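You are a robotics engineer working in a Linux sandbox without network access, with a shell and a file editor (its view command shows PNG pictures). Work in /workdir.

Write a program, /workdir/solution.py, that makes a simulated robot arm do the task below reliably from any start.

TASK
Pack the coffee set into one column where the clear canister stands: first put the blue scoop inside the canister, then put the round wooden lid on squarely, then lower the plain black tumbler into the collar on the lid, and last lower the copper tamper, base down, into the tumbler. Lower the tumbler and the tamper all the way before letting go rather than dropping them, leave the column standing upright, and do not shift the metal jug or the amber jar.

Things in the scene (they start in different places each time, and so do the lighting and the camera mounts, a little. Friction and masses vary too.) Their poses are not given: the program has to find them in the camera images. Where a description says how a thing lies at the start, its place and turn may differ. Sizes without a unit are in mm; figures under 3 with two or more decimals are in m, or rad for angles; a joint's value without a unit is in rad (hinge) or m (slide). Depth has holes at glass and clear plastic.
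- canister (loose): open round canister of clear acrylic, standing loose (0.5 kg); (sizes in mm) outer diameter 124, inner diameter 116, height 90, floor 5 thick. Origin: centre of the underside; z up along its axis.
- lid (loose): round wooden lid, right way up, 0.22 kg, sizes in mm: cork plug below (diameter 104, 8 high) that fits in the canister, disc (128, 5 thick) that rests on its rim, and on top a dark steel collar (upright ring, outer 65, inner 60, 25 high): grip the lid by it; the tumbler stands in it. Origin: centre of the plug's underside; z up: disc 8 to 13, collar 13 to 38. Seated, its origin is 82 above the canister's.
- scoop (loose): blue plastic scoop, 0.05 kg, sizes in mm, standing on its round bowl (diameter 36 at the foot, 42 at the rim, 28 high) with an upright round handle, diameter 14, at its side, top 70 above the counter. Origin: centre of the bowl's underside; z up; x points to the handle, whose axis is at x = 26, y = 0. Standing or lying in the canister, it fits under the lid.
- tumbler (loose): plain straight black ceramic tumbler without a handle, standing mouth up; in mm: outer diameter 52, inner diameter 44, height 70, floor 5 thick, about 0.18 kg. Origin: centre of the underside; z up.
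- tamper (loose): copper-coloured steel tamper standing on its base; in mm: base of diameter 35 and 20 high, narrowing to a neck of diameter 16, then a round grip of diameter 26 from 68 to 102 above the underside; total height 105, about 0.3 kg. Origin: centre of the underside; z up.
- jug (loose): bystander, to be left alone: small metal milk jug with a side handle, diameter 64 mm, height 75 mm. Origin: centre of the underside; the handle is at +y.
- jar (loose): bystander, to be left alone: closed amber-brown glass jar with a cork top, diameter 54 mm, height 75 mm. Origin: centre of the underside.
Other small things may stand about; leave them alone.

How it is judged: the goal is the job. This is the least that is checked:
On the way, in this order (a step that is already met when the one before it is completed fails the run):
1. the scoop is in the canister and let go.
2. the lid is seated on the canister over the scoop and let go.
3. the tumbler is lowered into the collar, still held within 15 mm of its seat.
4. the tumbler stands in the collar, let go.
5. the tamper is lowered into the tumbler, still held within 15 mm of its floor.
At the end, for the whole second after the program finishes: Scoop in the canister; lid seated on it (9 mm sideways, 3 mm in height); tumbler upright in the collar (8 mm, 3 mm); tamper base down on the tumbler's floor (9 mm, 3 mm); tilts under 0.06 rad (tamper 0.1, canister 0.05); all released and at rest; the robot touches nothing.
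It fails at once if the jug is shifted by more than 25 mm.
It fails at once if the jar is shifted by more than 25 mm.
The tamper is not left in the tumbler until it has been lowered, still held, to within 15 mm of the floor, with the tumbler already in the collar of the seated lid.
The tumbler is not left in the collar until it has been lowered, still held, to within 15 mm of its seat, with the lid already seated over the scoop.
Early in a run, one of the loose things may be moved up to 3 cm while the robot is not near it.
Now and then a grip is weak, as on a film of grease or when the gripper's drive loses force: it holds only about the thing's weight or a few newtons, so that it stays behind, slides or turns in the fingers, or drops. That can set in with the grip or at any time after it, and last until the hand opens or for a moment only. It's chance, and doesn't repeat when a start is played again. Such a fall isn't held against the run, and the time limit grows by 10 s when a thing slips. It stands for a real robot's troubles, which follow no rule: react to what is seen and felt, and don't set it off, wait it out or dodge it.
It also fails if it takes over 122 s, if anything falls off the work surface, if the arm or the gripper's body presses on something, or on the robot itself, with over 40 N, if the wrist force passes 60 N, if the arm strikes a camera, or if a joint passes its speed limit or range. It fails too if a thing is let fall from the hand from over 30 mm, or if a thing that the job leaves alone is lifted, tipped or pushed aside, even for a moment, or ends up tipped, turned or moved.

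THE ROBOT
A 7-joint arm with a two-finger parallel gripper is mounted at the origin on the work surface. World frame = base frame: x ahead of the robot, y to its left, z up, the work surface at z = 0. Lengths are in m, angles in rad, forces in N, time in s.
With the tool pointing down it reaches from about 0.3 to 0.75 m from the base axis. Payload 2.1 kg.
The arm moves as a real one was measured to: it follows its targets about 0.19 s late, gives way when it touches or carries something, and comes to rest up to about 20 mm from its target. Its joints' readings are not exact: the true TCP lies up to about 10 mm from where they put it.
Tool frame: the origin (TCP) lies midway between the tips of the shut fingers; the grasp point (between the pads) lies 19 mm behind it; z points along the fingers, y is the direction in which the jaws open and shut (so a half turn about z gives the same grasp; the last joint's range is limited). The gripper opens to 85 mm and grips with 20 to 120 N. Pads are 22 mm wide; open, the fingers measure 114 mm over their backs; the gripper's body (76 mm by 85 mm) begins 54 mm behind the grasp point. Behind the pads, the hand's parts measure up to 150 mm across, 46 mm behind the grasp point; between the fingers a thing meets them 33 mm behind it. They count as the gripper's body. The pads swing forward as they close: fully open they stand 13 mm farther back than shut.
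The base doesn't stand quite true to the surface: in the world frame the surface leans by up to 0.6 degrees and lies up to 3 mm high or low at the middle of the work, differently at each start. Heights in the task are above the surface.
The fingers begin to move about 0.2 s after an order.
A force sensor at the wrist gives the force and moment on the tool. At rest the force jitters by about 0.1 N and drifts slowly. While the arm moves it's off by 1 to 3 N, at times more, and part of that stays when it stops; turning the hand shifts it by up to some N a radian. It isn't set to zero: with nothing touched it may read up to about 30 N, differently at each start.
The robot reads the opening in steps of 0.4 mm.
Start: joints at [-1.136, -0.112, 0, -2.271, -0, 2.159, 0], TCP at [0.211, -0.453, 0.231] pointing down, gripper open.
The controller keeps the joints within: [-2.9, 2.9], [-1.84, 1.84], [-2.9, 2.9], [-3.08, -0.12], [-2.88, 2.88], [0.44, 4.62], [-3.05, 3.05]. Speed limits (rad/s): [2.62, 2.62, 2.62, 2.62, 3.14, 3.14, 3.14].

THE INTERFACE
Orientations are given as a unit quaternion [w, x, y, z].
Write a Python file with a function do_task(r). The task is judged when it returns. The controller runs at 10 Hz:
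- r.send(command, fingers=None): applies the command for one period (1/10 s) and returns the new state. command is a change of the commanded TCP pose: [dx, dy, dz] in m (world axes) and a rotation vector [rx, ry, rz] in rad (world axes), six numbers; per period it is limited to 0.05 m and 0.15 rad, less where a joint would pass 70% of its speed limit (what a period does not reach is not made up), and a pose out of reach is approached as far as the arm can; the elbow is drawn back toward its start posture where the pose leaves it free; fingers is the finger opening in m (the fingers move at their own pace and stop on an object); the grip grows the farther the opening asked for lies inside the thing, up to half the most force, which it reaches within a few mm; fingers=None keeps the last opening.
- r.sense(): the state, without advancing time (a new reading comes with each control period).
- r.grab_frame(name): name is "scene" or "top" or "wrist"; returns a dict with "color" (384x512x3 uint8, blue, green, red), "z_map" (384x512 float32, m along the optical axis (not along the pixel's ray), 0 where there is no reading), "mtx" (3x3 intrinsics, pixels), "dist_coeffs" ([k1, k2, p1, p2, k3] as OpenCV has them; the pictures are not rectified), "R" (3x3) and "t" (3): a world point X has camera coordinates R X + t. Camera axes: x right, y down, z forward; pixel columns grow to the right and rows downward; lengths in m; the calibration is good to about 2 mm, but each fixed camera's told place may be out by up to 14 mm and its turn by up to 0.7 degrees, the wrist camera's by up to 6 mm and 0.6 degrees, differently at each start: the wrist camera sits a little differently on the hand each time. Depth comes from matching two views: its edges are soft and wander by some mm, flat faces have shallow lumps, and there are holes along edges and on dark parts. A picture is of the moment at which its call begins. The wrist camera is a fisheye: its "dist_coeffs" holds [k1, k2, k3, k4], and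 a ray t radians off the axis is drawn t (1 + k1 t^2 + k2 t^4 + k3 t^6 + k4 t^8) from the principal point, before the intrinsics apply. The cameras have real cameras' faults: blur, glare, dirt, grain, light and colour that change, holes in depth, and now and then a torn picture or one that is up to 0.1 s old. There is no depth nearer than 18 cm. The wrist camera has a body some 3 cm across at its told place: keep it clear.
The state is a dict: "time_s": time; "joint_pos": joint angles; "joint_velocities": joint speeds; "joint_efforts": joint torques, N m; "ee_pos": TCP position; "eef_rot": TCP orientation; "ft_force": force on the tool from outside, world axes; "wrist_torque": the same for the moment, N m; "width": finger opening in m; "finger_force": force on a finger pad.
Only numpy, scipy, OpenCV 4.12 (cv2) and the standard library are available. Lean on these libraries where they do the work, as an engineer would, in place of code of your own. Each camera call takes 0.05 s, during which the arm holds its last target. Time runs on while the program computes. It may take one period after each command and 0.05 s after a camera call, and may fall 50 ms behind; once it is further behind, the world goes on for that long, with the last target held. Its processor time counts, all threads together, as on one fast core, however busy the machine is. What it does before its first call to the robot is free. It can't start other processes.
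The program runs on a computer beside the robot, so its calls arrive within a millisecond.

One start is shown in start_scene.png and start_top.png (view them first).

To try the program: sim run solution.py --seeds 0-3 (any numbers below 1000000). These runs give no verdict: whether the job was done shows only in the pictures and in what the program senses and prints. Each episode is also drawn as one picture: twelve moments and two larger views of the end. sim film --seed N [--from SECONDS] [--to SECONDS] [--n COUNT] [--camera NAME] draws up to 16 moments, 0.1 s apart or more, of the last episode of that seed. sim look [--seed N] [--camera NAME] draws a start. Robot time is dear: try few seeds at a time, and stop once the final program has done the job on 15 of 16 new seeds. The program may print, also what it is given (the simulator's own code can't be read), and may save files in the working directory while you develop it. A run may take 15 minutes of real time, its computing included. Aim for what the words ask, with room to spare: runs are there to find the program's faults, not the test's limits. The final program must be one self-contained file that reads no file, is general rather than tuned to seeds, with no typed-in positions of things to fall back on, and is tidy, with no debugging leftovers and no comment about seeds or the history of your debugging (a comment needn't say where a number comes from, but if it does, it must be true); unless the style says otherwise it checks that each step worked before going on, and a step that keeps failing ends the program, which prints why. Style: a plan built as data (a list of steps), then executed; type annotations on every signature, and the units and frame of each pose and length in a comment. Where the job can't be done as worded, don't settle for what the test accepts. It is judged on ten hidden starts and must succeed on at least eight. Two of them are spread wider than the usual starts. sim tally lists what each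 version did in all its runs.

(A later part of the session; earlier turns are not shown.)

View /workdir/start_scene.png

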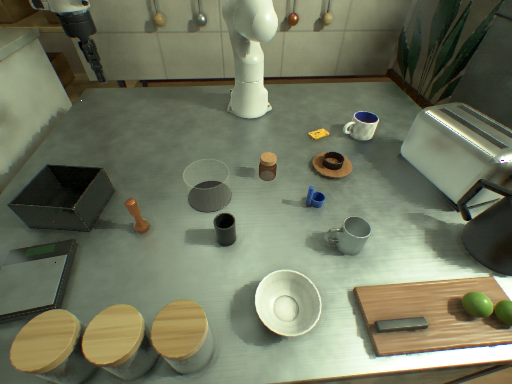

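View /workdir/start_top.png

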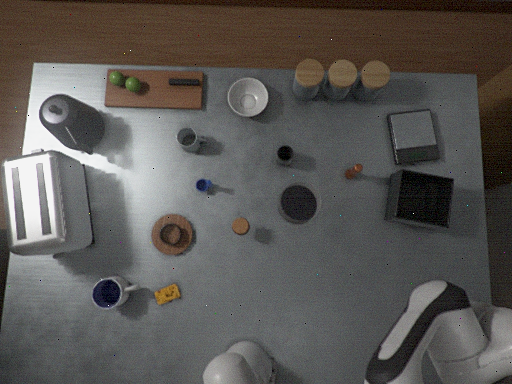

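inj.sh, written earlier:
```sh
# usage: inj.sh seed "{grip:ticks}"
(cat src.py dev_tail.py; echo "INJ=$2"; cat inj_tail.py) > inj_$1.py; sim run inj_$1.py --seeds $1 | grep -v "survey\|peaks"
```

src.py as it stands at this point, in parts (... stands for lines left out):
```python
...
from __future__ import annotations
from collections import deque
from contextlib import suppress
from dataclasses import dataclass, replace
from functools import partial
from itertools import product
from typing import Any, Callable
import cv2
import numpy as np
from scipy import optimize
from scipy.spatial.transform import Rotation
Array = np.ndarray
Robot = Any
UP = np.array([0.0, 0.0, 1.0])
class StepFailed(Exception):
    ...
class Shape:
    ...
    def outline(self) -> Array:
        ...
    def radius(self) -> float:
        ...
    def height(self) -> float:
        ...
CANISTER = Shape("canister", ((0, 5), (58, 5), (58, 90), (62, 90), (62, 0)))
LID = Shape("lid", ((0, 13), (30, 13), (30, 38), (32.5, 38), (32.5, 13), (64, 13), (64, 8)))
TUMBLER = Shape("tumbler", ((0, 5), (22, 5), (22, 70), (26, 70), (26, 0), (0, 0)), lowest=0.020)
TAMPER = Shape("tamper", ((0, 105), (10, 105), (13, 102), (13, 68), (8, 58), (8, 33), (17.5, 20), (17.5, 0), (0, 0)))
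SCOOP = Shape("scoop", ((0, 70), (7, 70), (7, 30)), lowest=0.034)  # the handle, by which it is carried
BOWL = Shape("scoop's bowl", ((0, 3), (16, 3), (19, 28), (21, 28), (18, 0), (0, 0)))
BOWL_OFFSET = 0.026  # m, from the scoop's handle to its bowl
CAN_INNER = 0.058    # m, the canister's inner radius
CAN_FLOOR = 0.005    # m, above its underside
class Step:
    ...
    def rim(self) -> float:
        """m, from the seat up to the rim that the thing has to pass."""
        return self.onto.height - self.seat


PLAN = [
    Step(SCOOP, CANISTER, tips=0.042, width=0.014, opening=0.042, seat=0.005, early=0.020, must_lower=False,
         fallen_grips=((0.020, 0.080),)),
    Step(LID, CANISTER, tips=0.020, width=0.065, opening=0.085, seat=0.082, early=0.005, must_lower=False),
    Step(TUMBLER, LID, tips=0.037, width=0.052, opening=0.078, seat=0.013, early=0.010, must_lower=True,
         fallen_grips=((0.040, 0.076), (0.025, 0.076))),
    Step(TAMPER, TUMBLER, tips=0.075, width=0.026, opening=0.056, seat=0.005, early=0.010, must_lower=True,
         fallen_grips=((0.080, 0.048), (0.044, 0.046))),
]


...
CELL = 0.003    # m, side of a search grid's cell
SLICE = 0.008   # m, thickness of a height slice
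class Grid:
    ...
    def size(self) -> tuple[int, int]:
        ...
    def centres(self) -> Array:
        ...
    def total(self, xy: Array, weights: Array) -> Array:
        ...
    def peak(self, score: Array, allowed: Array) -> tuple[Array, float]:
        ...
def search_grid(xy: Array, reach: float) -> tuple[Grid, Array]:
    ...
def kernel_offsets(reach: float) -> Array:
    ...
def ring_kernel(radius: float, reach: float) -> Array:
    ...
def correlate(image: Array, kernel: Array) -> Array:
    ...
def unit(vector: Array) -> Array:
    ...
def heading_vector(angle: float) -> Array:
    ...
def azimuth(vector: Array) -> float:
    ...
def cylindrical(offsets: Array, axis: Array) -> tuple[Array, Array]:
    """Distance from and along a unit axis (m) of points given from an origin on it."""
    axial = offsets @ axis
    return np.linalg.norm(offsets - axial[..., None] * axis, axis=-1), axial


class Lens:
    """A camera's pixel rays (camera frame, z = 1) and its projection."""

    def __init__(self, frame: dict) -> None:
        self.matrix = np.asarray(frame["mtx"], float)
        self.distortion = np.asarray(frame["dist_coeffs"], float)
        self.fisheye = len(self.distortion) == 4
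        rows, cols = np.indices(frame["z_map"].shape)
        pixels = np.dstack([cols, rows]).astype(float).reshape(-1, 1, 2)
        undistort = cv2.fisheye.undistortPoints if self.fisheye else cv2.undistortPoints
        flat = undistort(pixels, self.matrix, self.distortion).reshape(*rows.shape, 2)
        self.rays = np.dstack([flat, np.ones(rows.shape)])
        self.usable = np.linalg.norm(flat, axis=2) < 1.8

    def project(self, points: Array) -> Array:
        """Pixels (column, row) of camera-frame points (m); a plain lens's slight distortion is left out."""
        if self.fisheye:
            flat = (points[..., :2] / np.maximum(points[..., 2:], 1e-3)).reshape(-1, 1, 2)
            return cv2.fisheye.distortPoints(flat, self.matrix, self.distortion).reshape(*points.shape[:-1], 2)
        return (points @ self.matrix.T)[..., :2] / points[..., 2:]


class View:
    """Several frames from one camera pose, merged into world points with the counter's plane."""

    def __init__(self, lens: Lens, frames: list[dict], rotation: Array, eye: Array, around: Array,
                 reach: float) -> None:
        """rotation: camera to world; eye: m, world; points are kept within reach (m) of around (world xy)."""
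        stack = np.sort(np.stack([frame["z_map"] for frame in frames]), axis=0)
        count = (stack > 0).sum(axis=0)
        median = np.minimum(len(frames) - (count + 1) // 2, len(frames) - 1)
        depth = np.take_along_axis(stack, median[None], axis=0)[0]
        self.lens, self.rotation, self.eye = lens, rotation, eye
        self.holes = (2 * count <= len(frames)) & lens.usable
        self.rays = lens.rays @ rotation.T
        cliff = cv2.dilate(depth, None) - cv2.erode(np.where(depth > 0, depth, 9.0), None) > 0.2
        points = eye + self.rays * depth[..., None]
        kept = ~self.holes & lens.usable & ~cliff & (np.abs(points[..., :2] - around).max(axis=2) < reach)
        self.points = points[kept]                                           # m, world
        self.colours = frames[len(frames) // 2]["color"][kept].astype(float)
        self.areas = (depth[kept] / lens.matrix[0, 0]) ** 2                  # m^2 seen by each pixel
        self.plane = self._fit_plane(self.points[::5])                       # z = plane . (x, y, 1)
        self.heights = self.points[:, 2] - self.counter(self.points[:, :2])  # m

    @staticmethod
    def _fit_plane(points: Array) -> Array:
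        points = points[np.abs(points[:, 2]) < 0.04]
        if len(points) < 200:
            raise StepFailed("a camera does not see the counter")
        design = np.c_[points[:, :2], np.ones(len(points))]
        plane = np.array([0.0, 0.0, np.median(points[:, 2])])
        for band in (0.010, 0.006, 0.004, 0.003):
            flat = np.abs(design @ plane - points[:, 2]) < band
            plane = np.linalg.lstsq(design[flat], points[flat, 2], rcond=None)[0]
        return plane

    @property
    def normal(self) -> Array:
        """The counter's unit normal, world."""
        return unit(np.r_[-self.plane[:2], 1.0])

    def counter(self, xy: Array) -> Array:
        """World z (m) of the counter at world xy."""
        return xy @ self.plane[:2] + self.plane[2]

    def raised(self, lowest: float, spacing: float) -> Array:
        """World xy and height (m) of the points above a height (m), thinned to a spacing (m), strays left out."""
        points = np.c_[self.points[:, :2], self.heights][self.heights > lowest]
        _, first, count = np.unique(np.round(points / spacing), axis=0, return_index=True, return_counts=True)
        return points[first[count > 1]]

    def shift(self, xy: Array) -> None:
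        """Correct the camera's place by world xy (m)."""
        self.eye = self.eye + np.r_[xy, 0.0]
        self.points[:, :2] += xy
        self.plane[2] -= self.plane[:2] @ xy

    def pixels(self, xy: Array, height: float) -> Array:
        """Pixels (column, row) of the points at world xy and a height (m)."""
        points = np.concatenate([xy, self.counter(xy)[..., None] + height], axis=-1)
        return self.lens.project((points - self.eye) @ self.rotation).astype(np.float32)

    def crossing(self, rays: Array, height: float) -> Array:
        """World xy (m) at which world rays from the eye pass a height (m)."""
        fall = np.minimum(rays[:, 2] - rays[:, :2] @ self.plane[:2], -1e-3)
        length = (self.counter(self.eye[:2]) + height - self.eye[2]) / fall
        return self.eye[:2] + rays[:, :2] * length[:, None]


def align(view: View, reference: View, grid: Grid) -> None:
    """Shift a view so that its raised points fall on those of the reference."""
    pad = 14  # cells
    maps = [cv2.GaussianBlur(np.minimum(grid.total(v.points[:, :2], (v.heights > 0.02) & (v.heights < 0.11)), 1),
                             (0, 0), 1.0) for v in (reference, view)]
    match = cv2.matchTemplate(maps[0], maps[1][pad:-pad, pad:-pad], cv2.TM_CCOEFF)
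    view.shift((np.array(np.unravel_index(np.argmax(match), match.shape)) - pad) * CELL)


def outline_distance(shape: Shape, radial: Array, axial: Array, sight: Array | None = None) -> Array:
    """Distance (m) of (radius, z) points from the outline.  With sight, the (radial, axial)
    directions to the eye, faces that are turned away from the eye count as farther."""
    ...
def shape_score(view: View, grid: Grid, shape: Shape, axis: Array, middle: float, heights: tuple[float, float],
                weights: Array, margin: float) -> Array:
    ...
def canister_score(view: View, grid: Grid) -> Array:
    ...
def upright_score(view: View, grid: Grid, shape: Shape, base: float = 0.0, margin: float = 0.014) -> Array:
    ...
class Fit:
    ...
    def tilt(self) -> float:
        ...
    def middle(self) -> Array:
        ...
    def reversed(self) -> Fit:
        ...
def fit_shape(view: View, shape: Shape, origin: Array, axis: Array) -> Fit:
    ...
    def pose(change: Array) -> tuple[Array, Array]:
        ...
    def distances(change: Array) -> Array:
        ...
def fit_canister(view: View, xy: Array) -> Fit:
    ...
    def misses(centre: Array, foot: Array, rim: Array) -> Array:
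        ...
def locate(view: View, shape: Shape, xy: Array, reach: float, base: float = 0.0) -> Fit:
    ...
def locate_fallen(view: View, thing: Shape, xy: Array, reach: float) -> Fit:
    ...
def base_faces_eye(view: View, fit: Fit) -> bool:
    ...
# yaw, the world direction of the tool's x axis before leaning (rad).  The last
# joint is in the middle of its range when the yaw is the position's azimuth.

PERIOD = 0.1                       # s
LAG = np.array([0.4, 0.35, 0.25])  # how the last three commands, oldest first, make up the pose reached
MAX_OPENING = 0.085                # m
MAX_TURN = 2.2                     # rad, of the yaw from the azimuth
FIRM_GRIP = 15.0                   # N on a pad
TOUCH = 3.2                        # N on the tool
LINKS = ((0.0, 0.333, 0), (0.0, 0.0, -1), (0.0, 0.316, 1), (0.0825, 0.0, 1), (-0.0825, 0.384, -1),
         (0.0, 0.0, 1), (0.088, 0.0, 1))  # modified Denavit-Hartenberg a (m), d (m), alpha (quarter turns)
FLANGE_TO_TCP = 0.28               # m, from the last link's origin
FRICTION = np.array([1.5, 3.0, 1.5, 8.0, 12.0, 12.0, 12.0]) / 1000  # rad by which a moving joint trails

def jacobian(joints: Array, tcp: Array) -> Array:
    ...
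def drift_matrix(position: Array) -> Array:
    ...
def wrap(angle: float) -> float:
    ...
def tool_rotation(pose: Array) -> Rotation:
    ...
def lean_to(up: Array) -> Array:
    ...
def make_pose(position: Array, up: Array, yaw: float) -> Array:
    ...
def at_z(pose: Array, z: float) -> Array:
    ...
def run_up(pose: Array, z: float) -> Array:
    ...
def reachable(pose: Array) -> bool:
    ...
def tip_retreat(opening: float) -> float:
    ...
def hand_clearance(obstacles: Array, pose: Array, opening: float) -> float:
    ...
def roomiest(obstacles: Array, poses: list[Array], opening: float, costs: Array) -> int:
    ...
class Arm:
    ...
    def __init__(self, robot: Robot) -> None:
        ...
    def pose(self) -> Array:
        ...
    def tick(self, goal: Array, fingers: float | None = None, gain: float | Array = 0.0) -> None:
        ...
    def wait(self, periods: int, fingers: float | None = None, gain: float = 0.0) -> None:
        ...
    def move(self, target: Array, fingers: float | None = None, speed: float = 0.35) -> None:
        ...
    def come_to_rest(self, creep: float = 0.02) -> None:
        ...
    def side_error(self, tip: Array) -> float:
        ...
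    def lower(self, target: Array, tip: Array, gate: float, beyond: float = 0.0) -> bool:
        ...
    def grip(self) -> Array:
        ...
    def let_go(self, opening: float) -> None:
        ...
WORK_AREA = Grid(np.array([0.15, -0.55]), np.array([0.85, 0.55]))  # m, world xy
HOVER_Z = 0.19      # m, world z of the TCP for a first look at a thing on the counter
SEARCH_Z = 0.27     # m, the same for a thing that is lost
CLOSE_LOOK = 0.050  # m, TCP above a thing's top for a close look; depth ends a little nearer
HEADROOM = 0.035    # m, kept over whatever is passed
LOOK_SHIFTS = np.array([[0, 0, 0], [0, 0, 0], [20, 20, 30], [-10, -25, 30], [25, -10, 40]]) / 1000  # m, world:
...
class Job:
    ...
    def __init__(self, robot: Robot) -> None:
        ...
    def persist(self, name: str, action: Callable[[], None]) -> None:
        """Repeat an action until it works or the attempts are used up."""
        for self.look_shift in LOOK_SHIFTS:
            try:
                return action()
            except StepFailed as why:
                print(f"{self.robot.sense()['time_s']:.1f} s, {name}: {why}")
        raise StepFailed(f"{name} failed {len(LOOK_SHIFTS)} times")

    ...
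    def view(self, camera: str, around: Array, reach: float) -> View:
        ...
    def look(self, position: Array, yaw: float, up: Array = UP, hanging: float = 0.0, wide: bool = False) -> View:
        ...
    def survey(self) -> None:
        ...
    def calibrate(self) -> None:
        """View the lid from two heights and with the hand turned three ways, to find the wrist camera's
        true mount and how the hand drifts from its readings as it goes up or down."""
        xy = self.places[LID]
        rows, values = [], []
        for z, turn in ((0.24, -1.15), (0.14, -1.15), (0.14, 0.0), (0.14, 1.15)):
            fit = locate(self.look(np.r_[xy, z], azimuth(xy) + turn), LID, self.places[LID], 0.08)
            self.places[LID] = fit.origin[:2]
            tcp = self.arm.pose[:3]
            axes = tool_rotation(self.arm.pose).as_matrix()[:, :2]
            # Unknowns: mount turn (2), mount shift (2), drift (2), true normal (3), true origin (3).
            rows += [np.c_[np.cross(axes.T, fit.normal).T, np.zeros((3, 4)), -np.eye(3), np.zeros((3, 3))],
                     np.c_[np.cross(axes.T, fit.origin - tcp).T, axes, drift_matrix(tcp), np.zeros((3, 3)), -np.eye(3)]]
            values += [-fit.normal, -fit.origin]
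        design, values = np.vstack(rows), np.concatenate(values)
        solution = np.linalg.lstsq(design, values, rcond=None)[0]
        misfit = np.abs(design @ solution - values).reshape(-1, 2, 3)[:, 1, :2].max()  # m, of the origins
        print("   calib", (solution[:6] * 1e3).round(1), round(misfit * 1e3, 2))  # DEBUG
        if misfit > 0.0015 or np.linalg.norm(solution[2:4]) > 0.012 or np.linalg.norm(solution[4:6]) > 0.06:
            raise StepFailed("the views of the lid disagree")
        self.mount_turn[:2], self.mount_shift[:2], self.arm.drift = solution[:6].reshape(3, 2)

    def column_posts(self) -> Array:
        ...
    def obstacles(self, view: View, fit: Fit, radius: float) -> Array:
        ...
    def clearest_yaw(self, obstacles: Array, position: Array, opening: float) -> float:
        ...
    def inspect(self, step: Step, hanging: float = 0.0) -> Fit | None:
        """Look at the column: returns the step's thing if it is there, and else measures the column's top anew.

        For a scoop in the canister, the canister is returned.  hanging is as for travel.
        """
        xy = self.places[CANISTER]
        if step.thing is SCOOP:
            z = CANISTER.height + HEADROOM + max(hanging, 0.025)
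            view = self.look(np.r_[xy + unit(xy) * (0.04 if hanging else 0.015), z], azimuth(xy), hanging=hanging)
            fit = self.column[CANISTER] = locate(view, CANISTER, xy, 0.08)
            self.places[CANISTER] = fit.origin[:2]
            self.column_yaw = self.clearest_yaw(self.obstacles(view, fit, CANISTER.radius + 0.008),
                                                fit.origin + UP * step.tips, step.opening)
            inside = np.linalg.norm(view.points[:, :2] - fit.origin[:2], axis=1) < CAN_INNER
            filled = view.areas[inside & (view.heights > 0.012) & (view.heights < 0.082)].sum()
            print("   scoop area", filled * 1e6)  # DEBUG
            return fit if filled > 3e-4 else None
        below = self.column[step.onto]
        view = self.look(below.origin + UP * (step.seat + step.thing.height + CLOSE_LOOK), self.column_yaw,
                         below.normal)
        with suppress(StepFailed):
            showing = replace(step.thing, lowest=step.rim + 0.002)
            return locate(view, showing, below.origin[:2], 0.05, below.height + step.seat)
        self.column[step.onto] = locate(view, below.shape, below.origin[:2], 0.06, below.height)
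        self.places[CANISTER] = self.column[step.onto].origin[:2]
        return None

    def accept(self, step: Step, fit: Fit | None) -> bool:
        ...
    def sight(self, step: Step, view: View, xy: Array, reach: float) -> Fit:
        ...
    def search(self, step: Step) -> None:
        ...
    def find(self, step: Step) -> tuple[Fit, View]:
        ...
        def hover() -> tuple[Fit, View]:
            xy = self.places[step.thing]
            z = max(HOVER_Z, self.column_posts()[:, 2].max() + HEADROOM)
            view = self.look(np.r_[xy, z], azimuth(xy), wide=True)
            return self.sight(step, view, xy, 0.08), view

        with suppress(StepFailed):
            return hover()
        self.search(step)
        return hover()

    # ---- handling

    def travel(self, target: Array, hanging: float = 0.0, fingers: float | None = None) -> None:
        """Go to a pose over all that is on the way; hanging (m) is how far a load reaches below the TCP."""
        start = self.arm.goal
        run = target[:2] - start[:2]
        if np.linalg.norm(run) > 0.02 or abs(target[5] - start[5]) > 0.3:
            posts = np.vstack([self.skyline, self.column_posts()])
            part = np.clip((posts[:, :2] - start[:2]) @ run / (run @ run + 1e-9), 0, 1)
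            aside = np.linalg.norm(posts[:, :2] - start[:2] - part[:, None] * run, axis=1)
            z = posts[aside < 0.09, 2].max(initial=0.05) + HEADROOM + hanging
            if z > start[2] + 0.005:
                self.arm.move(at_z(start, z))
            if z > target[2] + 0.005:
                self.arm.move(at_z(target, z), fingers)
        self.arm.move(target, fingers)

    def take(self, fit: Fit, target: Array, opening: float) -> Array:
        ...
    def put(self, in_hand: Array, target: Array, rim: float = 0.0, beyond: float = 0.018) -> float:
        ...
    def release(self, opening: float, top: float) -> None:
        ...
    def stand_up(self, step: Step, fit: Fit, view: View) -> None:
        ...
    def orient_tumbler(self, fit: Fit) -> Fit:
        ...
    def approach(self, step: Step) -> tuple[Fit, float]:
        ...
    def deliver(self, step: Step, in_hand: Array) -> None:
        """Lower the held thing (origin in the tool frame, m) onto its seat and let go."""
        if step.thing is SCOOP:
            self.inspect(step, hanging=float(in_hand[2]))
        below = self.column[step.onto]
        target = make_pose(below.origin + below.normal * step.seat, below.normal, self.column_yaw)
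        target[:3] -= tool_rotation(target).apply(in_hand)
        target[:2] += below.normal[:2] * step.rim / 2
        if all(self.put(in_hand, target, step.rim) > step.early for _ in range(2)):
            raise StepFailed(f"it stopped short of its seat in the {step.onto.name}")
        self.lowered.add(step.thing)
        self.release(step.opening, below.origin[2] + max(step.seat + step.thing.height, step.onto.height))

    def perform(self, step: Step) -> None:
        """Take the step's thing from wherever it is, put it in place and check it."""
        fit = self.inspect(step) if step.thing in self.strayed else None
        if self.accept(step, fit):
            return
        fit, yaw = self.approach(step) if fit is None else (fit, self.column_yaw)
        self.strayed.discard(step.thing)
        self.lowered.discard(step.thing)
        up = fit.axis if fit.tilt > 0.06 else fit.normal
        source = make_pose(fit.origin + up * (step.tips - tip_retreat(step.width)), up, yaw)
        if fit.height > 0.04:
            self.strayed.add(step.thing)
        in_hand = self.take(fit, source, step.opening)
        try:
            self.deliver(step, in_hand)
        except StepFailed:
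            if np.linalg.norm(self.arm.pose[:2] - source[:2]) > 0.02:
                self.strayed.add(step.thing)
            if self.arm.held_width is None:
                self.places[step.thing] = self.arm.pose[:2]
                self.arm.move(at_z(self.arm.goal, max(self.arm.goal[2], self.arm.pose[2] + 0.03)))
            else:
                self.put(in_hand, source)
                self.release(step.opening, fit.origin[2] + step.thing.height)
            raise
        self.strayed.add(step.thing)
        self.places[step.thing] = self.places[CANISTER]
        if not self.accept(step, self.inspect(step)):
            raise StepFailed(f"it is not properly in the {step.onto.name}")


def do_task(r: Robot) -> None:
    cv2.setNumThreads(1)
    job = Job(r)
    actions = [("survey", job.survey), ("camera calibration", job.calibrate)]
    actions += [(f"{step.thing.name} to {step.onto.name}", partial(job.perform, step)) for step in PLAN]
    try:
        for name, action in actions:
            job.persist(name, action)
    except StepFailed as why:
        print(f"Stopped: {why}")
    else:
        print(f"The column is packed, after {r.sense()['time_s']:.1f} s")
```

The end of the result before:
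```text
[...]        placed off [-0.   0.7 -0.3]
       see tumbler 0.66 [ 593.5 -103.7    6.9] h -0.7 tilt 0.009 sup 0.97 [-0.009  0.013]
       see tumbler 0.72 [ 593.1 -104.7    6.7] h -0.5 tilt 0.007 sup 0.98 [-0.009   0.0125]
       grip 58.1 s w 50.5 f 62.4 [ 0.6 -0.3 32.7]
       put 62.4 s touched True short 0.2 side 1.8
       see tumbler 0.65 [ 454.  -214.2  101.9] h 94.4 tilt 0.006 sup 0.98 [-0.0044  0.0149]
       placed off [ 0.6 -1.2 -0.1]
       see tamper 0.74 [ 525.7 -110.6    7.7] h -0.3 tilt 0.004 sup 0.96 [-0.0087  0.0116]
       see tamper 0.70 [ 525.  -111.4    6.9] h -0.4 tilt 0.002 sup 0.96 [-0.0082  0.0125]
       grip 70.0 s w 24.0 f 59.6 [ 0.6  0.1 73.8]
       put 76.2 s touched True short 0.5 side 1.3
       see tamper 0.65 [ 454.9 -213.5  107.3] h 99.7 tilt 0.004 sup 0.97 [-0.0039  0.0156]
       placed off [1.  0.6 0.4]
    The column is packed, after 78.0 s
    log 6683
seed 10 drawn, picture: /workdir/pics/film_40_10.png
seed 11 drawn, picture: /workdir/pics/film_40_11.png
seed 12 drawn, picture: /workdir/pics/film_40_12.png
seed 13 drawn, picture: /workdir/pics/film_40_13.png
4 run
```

```bash
cd /workdir; python3 - <<'E'
s=open('src.py').read()
def rep(a,b):
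    global s
    assert s.count(a)==1,(s.count(a),a)
    s=s.replace(a,b)
rep("FIRM_GRIP = 15.0 ","FIRM_GRIP = 40.0 ")
s=s.replace("early=0.010","early=0.013")
rep('''        for self.look_shift in LOOK_SHIFTS:
''','''        for shift in LOOK_SHIFTS:
            self.look_shift = shift
''')
i=s.index("    def travel(");j=s.index("    def take(")
s=s[:i]+'''    def clear_z(self, start: Array, end: Array) -> float:
        """World z (m) above which the hand may go straight between two world xy (m)."""
        posts = np.vstack([self.skyline, self.column_posts()])
        run = end - start
        part = np.clip((posts[:, :2] - start) @ run / (run @ run + 1e-9), 0, 1)
        aside = np.linalg.norm(posts[:, :2] - start - part[:, None] * run, axis=1)
        return float(posts[aside < 0.09, 2].max(initial=0.05) + HEADROOM)

    def travel(self, target: Array, hanging: float = 0.0, fingers: float | None = None) -> None:
        """Go to a pose over all that is on the way; hanging (m) is how far a load reaches below the TCP."""
        start = self.arm.goal
        if np.linalg.norm(target[:2] - start[:2]) > 0.02 or abs(target[5] - start[5]) > 0.3:
            z = self.clear_z(start[:2], target[:2]) + hanging
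            if z > start[2] + 0.005:
                self.arm.move(at_z(start, z))
            if z > target[2] + 0.005:
                self.arm.move(at_z(target, z), fingers)
        self.arm.move(target, fingers)

'''+s[j:]
rep('''        for z, turn in ((0.24, -1.15), (0.14, -1.15), (0.14, 0.0), (0.14, 1.15)):
''','''        low = max(0.14, self.clear_z(xy, xy))
        for z, turn in ((low + 0.1, -1.15), (low, -1.15), (low, 0.0), (low, 1.15)):
''')
rep("z = CANISTER.height + HEADROOM + max(hanging, 0.025)","z = self.clear_z(xy, xy) + max(hanging, 0.025)")
rep('''            z = max(HOVER_Z, self.column_posts()[:, 2].max() + HEADROOM)
            view = self.look(np.r_[xy, z], azimuth(xy), wide=True)''','''            view = self.look(np.r_[xy, max(HOVER_Z, self.clear_z(xy, xy))], azimuth(xy), wide=True)''')
rep('''        if all(self.put(in_hand, target, step.rim) > step.early for _ in range(2)):
''','''        short = self.put(in_hand, target, step.rim)
        if short > max(step.rim - 0.003, step.early):  # it came down on the rim
            short = self.put(in_hand, target, step.rim)
        if short > step.early:
''')
i=s.index("    def perform(");j=s.index("def do_task(")
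s=s[:i]+'''    @staticmethod
    def grip_pose(step: Step, fit: Fit, yaw: float) -> Array:
        """The pose at which to hold a standing thing, at a yaw (rad)."""
        up = fit.axis if fit.tilt > 0.06 else fit.normal
        return make_pose(fit.origin + up * (step.tips - tip_retreat(step.width)), up, yaw)

    def carry(self, step: Step, fit: Fit, yaw: float) -> None:
        """Take the thing at a yaw (rad) and deliver it; if that fails with it still in hand, put it back."""
        arm, source = self.arm, self.grip_pose(step, fit, yaw)
        in_hand = self.take(fit, source, step.opening)
        try:
            self.deliver(step, in_hand)
        except StepFailed:
            if np.linalg.norm(arm.pose[:2] - source[:2]) > 0.02:
                self.strayed.add(step.thing)
            if arm.held_width is None:
                xy = self.places[step.thing] = arm.pose[:2]
                arm.move(at_z(arm.goal, max(arm.goal[2], self.clear_z(xy, xy))))
            else:
                self.put(in_hand, source)
                self.release(step.opening, fit.origin[2] + step.thing.height)
            raise

    def reseat(self, step: Step, fit: Fit) -> None:
        """Ease up a thing that slipped into its place by itself, and lower it there by hand."""
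        source = self.grip_pose(step, fit, self.column_yaw)
        in_hand = self.take(fit, source, step.opening)
        self.arm.wait(3)
        self.arm.lower(source, in_hand, gate=source[2] - 0.02, beyond=0.018)
        self.lowered.add(step.thing)
        self.release(step.opening, fit.origin[2] + step.thing.height)

    def perform(self, step: Step) -> None:
        """Take the step's thing from wherever it is, put it in place and check it."""
        fit = self.inspect(step) if step.thing in self.strayed else None
        if self.accept(step, fit):
            return
        self.lowered.discard(step.thing)
        if fit is None:
            self.strayed.discard(step.thing)
            self.carry(step, *self.approach(step))
        elif step.must_lower:
            self.reseat(step, fit)
        else:
            self.carry(step, fit, self.column_yaw)
        self.strayed.add(step.thing)
        self.places[step.thing] = self.places[CANISTER]
        if not self.accept(step, self.inspect(step)):
            raise StepFailed(f"it is not properly in the {step.onto.name}")


'''+s[j:]
rep('''        if np.linalg.norm(target[:2] - start[:2]) > 0.02 or abs(target[5] - start[5]) > 0.3:
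''','''        if hanging or np.linalg.norm(target[:2] - start[:2]) > 0.02 or abs(target[5] - start[5]) > 0.3:
''')
open('src.py','w').write(s)
E
rm -f data/run_*; (bash inj.sh 14 "{1:20}" > o1.txt & bash inj.sh 15 "{2:20}" > o2.txt & bash inj.sh 6 "{3:43}" > o3.txt & wait); cat o1.txt o2.txt o3.txt | grep -v "see lid 0.[89].* h -0"
```

```text
seed 14: ran (72.88 s, 9.03 s of it while the program computed)
  printed:
       see lid 0.79 [405.8 307.2   3.7] h -0.1 tilt 0.002 sup 0.99 [-0.021   0.0051]
       calib [  5.3   0.4  -1.4   1.5 -10.6  25. ] 0.17
       see scoop 0.88 [556.8  60.8   5.8] h -0.1 tilt 0.006 sup 0.96 [-0.0224  0.0131]
       room 17 of 45
       see scoop 0.91 [555.3  60.4   5.5] h -0.1 tilt 0.029 sup 0.98 [-0.022   0.0128]
       grip 21.3 s w 12.2 f 58.4 [ 0.8 -0.4 41.3]
       INJECT 22.6333
    23.4 s, scoop to canister: it slipped out of the fingers
       see canister 0.41 [ 580.  -267.7    8.1] h 0.0 tilt 0.000 sup 0.74 [-0.0165  0.0248]
       room 67 of 45
       scoop area 0.0
       see scoop 0.33 [ 591.9 -162.7   19.7] h 13.5 tilt 1.235 sup 0.73 [-0.0166  0.0233]
       fallen scoop 1.02 [(array([ 642., -189.,   27.]), array([ 0.83, -0.55,  0.11]), 0.76), (array([ 642., -189.,   27.]), array([ 0.83, -0.55,  0.11]), 0.74), (array([ 642., -189.,   27.]), array([ 0.83, -0.55,  0.11]), 0.76)]
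       see scoop 0.38 [ 641.5 -191.     7. ] h 0.0 tilt 0.000 sup 0.17 [-0.0155  0.0247]
       fallen scoop 0.92 [(array([ 643., -190.,   27.]), array([ 0.84, -0.53,  0.11]), 0.73), (array([ 643., -190.,   27.]), array([ 0.84, -0.53,  0.11]), 0.71), (array([ 643., -190.,   27.]), array([ 0.84, -0.53,  0.1 ]), 0.73)]
       see scoop 0.45 [ 639.9 -193.5    6.8] h 0.0 tilt 0.028 sup 0.21 [-0.0164  0.0255]
       fallen scoop 0.95 [(array([ 642., -190.,   26.]), array([ 0.82, -0.55,  0.16]), 0.76), (array([ 642., -190.,   26.]), array([ 0.82, -0.55,  0.16]), 0.75), (array([ 642., -190.,   26.]), array([ 0.82, -0.55,  0.16]), 0.75)]
       see scoop 0.44 [ 641.7 -190.8    7.1] h -0.0 tilt 0.001 sup 0.16 [-0.0165  0.0248]
       fallen scoop 0.91 [(array([ 643., -190.,   27.]), array([ 0.85, -0.5 ,  0.14]), 0.75), (array([ 644., -191.,   27.]), array([-0.81,  0.47, -0.35]), 0.75), (array([ 643., -190.,   27.]), array([ 0.87, -0.48,  0.13]), 0.72)]
    39.5 s, scoop to canister: the scoop is not to be found
       see scoop 0.32 [ 642.4 -192.8    7.7] h 0.0 tilt 0.001 sup 0.17 [-0.0171  0.0233]
       fallen scoop 0.97 [(array([ 642., -190.,   27.]), array([ 0.83, -0.55,  0.12]), 0.76), (array([ 642., -190.,   27.]), array([ 0.83, -0.55,  0.12]), 0.78), (array([ 642., -190.,   27.]), array([ 0.83, -0.55,  0.12]), 0.77)]
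    The scoop has toppled; standing it up
       room 0 of 0
    42.5 s, scoop to canister: there is no room for the hand
       see scoop 0.32 [ 641.8 -190.2    7.4] h 0.0 tilt 0.000 sup 0.18 [-0.0169  0.0236]
       fallen scoop 0.94 [(array([ 642., -190.,   27.]), array([ 0.83, -0.54,  0.11]), 0.77), (array([ 642., -190.,   27.]), array([ 0.83, -0.54,  0.11]), 0.75), (array([ 642., -190.,   27.]), array([ 0.83, -0.55,  0.11]), 0.77)]
       see scoop 0.40 [ 643.5 -191.1    7.4] h 0.0 tilt 0.001 sup 0.18 [-0.0162  0.0245]
       fallen scoop 0.95 [(array([ 643., -190.,   27.]), array([ 0.84, -0.53,  0.11]), 0.73), (array([ 643., -190.,   27.]), array([ 0.84, -0.54,  0.11]), 0.71), (array([ 642., -189.,   27.]), array([ 0.84, -0.54,  0.1 ]), 0.74)]
       see scoop 0.45 [ 640.7 -193.9    7.2] h 0.0 tilt 0.027 sup 0.19 [-0.0172  0.0257]
       fallen scoop 0.98 [(array([ 642., -189.,   26.]), array([ 0.85, -0.51,  0.14]), 0.69), (array([ 642., -189.,   26.]), array([ 0.85, -0.5 ,  0.14]), 0.67), (array([ 642., -189.,   26.]), array([ 0.83, -0.54,  0.14]), 0.7)]
       see scoop 0.46 [ 643.8 -190.2    7.5] h 0.0 tilt 0.003 sup 0.17 [-0.0171  0.0245]
       fallen scoop 0.91 [(array([ 642., -189.,   27.]), array([ 0.85, -0.5 ,  0.16]), 0.7), (array([ 642., -189.,   27.]), array([ 0.85, -0.49,  0.16]), 0.72), (array([ 645., -190.,   27.]), array([-0.8 ,  0.46, -0.38]), 0.72)]
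    56.0 s, scoop to canister: the scoop is not to be found
       see scoop 0.35 [ 641.6 -191.8    7.4] h -0.0 tilt 0.007 sup 0.19 [-0.0174  0.024 ]
       fallen scoop 0.89 [(array([ 644., -191.,   27.]), array([ 0.84, -0.53,  0.11]), 0.72), (array([ 644., -191.,   27.]), array([ 0.85, -0.52,  0.11]), 0.71), (array([ 643., -190.,   27.]), array([ 0.85, -0.52,  0.11]), 0.72)]
       see scoop 0.41 [ 643.4 -190.3    7.5] h 0.0 tilt 0.002 sup 0.16 [-0.0168  0.0245]
       fallen scoop 0.91 [(array([ 644., -190.,   27.]), array([ 0.83, -0.55,  0.13]), 0.64), (array([ 644., -190.,   27.]), array([ 0.83, -0.55,  0.12]), 0.65), (array([ 641., -188.,   26.]), array([ 0.82, -0.55,  0.12]), 0.71)]
       see scoop 0.42 [ 643.8 -191.4    7.2] h -0.0 tilt 0.001 sup 0.16 [-0.018   0.0257]
       fallen scoop 0.96 [(array([ 643., -190.,   27.]), array([ 0.83, -0.52,  0.19]), 0.67), (array([ 643., -190.,   27.]), array([ 0.83, -0.52,  0.19]), 0.65), (array([ 643., -189.,   27.]), array([ 0.82, -0.55,  0.19]), 0.72)]
       see scoop 0.47 [ 647.4 -147.2   24.3] h 17.8 tilt 1.220 sup 0.60 [-0.0178  0.0247]
       fallen scoop 0.93 [(array([ 645., -191.,   28.]), array([-0.82,  0.45, -0.37]), 0.75), (array([ 645., -192.,   28.]), array([-0.83,  0.43, -0.36]), 0.74), (array([ 643., -190.,   27.]), array([ 0.85, -0.51,  0.15]), 0.75)]
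    71.5 s, scoop to canister: the scoop is not to be found
    Stopped: scoop to canister failed 5 times
    log 268311
seed 14 drawn, picture: /workdir/pics/film_43_14.png
1 run
seed 15: ran (87.13 s, 1.28 s of it while the program computed)
  printed:
       see lid 0.79 [ 508.1 -355.9    5. ] h -0.2 tilt 0.001 sup 0.98 [-0.0034  0.0221]
       see lid 0.79 [ 509.9 -362.2    5. ] h -0.2 tilt 0.001 sup 0.98 [-0.0151  0.0229]
       calib [  4.8 -10.2   2.1  -5.3 -11.   21.8] 0.07
       see scoop 0.94 [657.4  31.5   8.3] h -0.4 tilt 0.028 sup 0.95 [-0.0204  0.0051]
       room 17 of 45
       see scoop 0.45 [658.2  31.4   7.9] h -0.3 tilt 0.009 sup 1.00 [-0.0202  0.0048]
       grip 19.1 s w 11.8 f 58.5 [ 0.6 -0.1 41.5]
       see canister 0.49 [409.5 185.5   7.8] h 0.0 tilt 0.000 sup 0.80 [-0.0227 -0.0049]
       room 25 of 45
       scoop area 0.0
       put 27.6 s touched True short -0.7 side 1.3
       see canister 0.44 [409.4 185.7   8. ] h 0.0 tilt 0.000 sup 0.78 [-0.0223 -0.0063]
       room 58 of 45
       scoop area 877.385410623962
       room 71 of 45
       see lid 0.71 [ 513.4 -358.1    4.7] h -0.2 tilt 0.001 sup 0.99 [-0.0095  0.0126]
       grip 39.1 s w 63.0 f 65.9 [-1.7 -0.1 15.1]
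       INJECT 40.3667
    41.3 s, lid to canister: it slipped out of the fingers
       miss lid 0.00
       see canister 0.45 [410.  185.5   8.3] h 0.0 tilt 0.000 sup 0.77 [-0.0219 -0.0045]
       miss lid 0.21
       see lid 0.73 [477.4 -75.3   7.7] h -0.3 tilt 0.000 sup 0.94 [-0.0201  0.0029]
       room 1000 of 45
       see lid 0.73 [475.9 -77.7   5.5] h -0.2 tilt 0.001 sup 0.99 [-0.0167  0.004 ]
       grip 53.4 s w 63.0 f 65.9 [-0.7 -0.3 14.7]
       put 57.6 s touched True short 0.1 side 0.9
       see lid 0.78 [409.2 185.8  89.7] h 81.5 tilt 0.001 sup 0.99 [-0.0212 -0.0055]
       placed off [ 1.   0.8 -0.6]
       see tumbler 0.70 [467.4  97.1   7.1] h -0.7 tilt 0.005 sup 0.97 [-0.0203 -0.001 ]
       room 8 of 45
       see tumbler 0.66 [467.   97.2   6.7] h -0.7 tilt 0.002 sup 0.98 [-0.0201 -0.0025]
       grip 65.4 s w 51.2 f 62.5 [ 0.5 -0.2 32.8]
       put 70.0 s touched True short 0.2 side 2.0
       see tumbler 0.72 [410.9 185.  102.5] h 94.0 tilt 0.001 sup 0.98 [-0.0212 -0.0045]
       placed off [ 2.  -0.7 -0.2]
       see tamper 0.69 [628.4 286.7  10.3] h -0.6 tilt 0.001 sup 0.98 [-0.0244 -0.0021]
       room 70 of 45
       see tamper 0.67 [628.6 286.7   9.9] h -0.6 tilt 0.004 sup 0.97 [-0.0241 -0.0018]
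       grip 77.9 s w 24.0 f 59.6 [ 1.4 -1.3 75.1]
       put 83.9 s touched True short 0.2 side 1.9
       see tamper 0.64 [411.9 185.1 107.7] h 99.1 tilt 0.004 sup 0.98 [-0.0215 -0.0039]
       placed off [1.  0.1 0.2]
    The column is packed, after 85.8 s
    log 48660
seed 15 drawn, picture: /workdir/pics/film_42_15.png
1 run
seed 6: ran (90.85 s, 1.0 s of it while the program computed)
  printed:
       calib [ 4.2 -4.4  0.9  1.9 -9.5 23.4] 0.09
       see scoop 0.86 [ 672.3 -169.    10.7] h -0.2 tilt 0.019 sup 0.95 [-0.0069  0.0171]
       room 17 of 45
       see scoop 0.82 [ 671.9 -168.5   10.6] h -0.2 tilt 0.013 sup 0.96 [-0.0069  0.0166]
       grip 16.9 s w 11.8 f 58.4 [ 1.2  0.  42.4]
       see canister 0.41 [492.9 138.1  11.5] h 0.0 tilt 0.000 sup 0.74 [-0.0144  0.0049]
       room 83 of 45
       scoop area 0.0
       put 25.3 s touched True short -0.6 side 1.5
       see canister 0.44 [492.8 138.6  11.6] h 0.0 tilt 0.000 sup 0.77 [-0.0137  0.0038]
       room 84 of 45
       scoop area 871.7342969644114
       room 1000 of 45
       see lid 0.77 [ 482.4 -240.5   11. ] h -0.2 tilt 0.001 sup 0.99 [-0.004   0.0147]
       grip 36.2 s w 61.6 f 74.5 [-1.8 -0.  14.5]
       put 40.4 s touched True short 0.5 side 0.6
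       see lid 0.80 [492.4 139.4  93.4] h 81.9 tilt 0.000 sup 0.99 [-0.0123  0.0044]
       placed off [ 0.7  0.4 -0.2]
       see tumbler 0.75 [541.5   7.7  10.7] h -0.5 tilt 0.004 sup 0.96 [-0.0101  0.0096]
       room 37 of 45
       see tumbler 0.80 [541.4   7.8  10.7] h -0.4 tilt 0.002 sup 0.98 [-0.0105  0.0082]
       grip 49.1 s w 50.8 f 62.5 [ 0.5 -0.4 32.5]
       INJECT 52.675
       put 53.4 s touched True short 17.2 side 2.6
       put 57.2 s touched True short 17.2 side 2.7
    58.3 s, tumbler to lid: it stopped short of its seat in the lid
       miss tumbler 0.00
       see lid 0.83 [494.7 138.8  93.5] h 81.9 tilt 0.000 sup 0.99 [-0.0123  0.0053]
       see tumbler 0.71 [545.6   6.7  10.6] h -0.5 tilt 0.006 sup 0.97 [-0.0101  0.01  ]
       room 38 of 45
       see tumbler 0.80 [545.7   6.7  10.7] h -0.4 tilt 0.003 sup 0.98 [-0.0102  0.0084]
       grip 66.4 s w 51.2 f 62.6 [ 0.5 -0.5 32.5]
       put 71.0 s touched True short 0.3 side 1.1
       see tumbler 0.63 [495.8 139.7 106.3] h 94.8 tilt 0.004 sup 0.97 [-0.0124  0.0051]
       placed off [ 1.4  0.8 -0.2]
       see tamper 0.72 [ 624.2 -259.4   11. ] h -0.1 tilt 0.006 sup 0.97 [-0.0034  0.0186]
       room 75 of 45
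       see tamper 0.69 [ 624.  -259.2   11. ] h -0.1 tilt 0.004 sup 0.97 [-0.0039  0.0183]
       grip 81.5 s w 24.0 f 60.0 [ 1.  -0.2 74.3]
       put 87.7 s touched True short 0.6 side 1.5
       see tamper 0.64 [497.1 138.9 111.6] h 100.0 tilt 0.011 sup 0.98 [-0.0125  0.0059]
       placed off [ 1.3 -0.8  0.3]
    The column is packed, after 89.5 s
    log 371436
seed 6 drawn, picture: /workdir/pics/film_41_6.png
1 run
```

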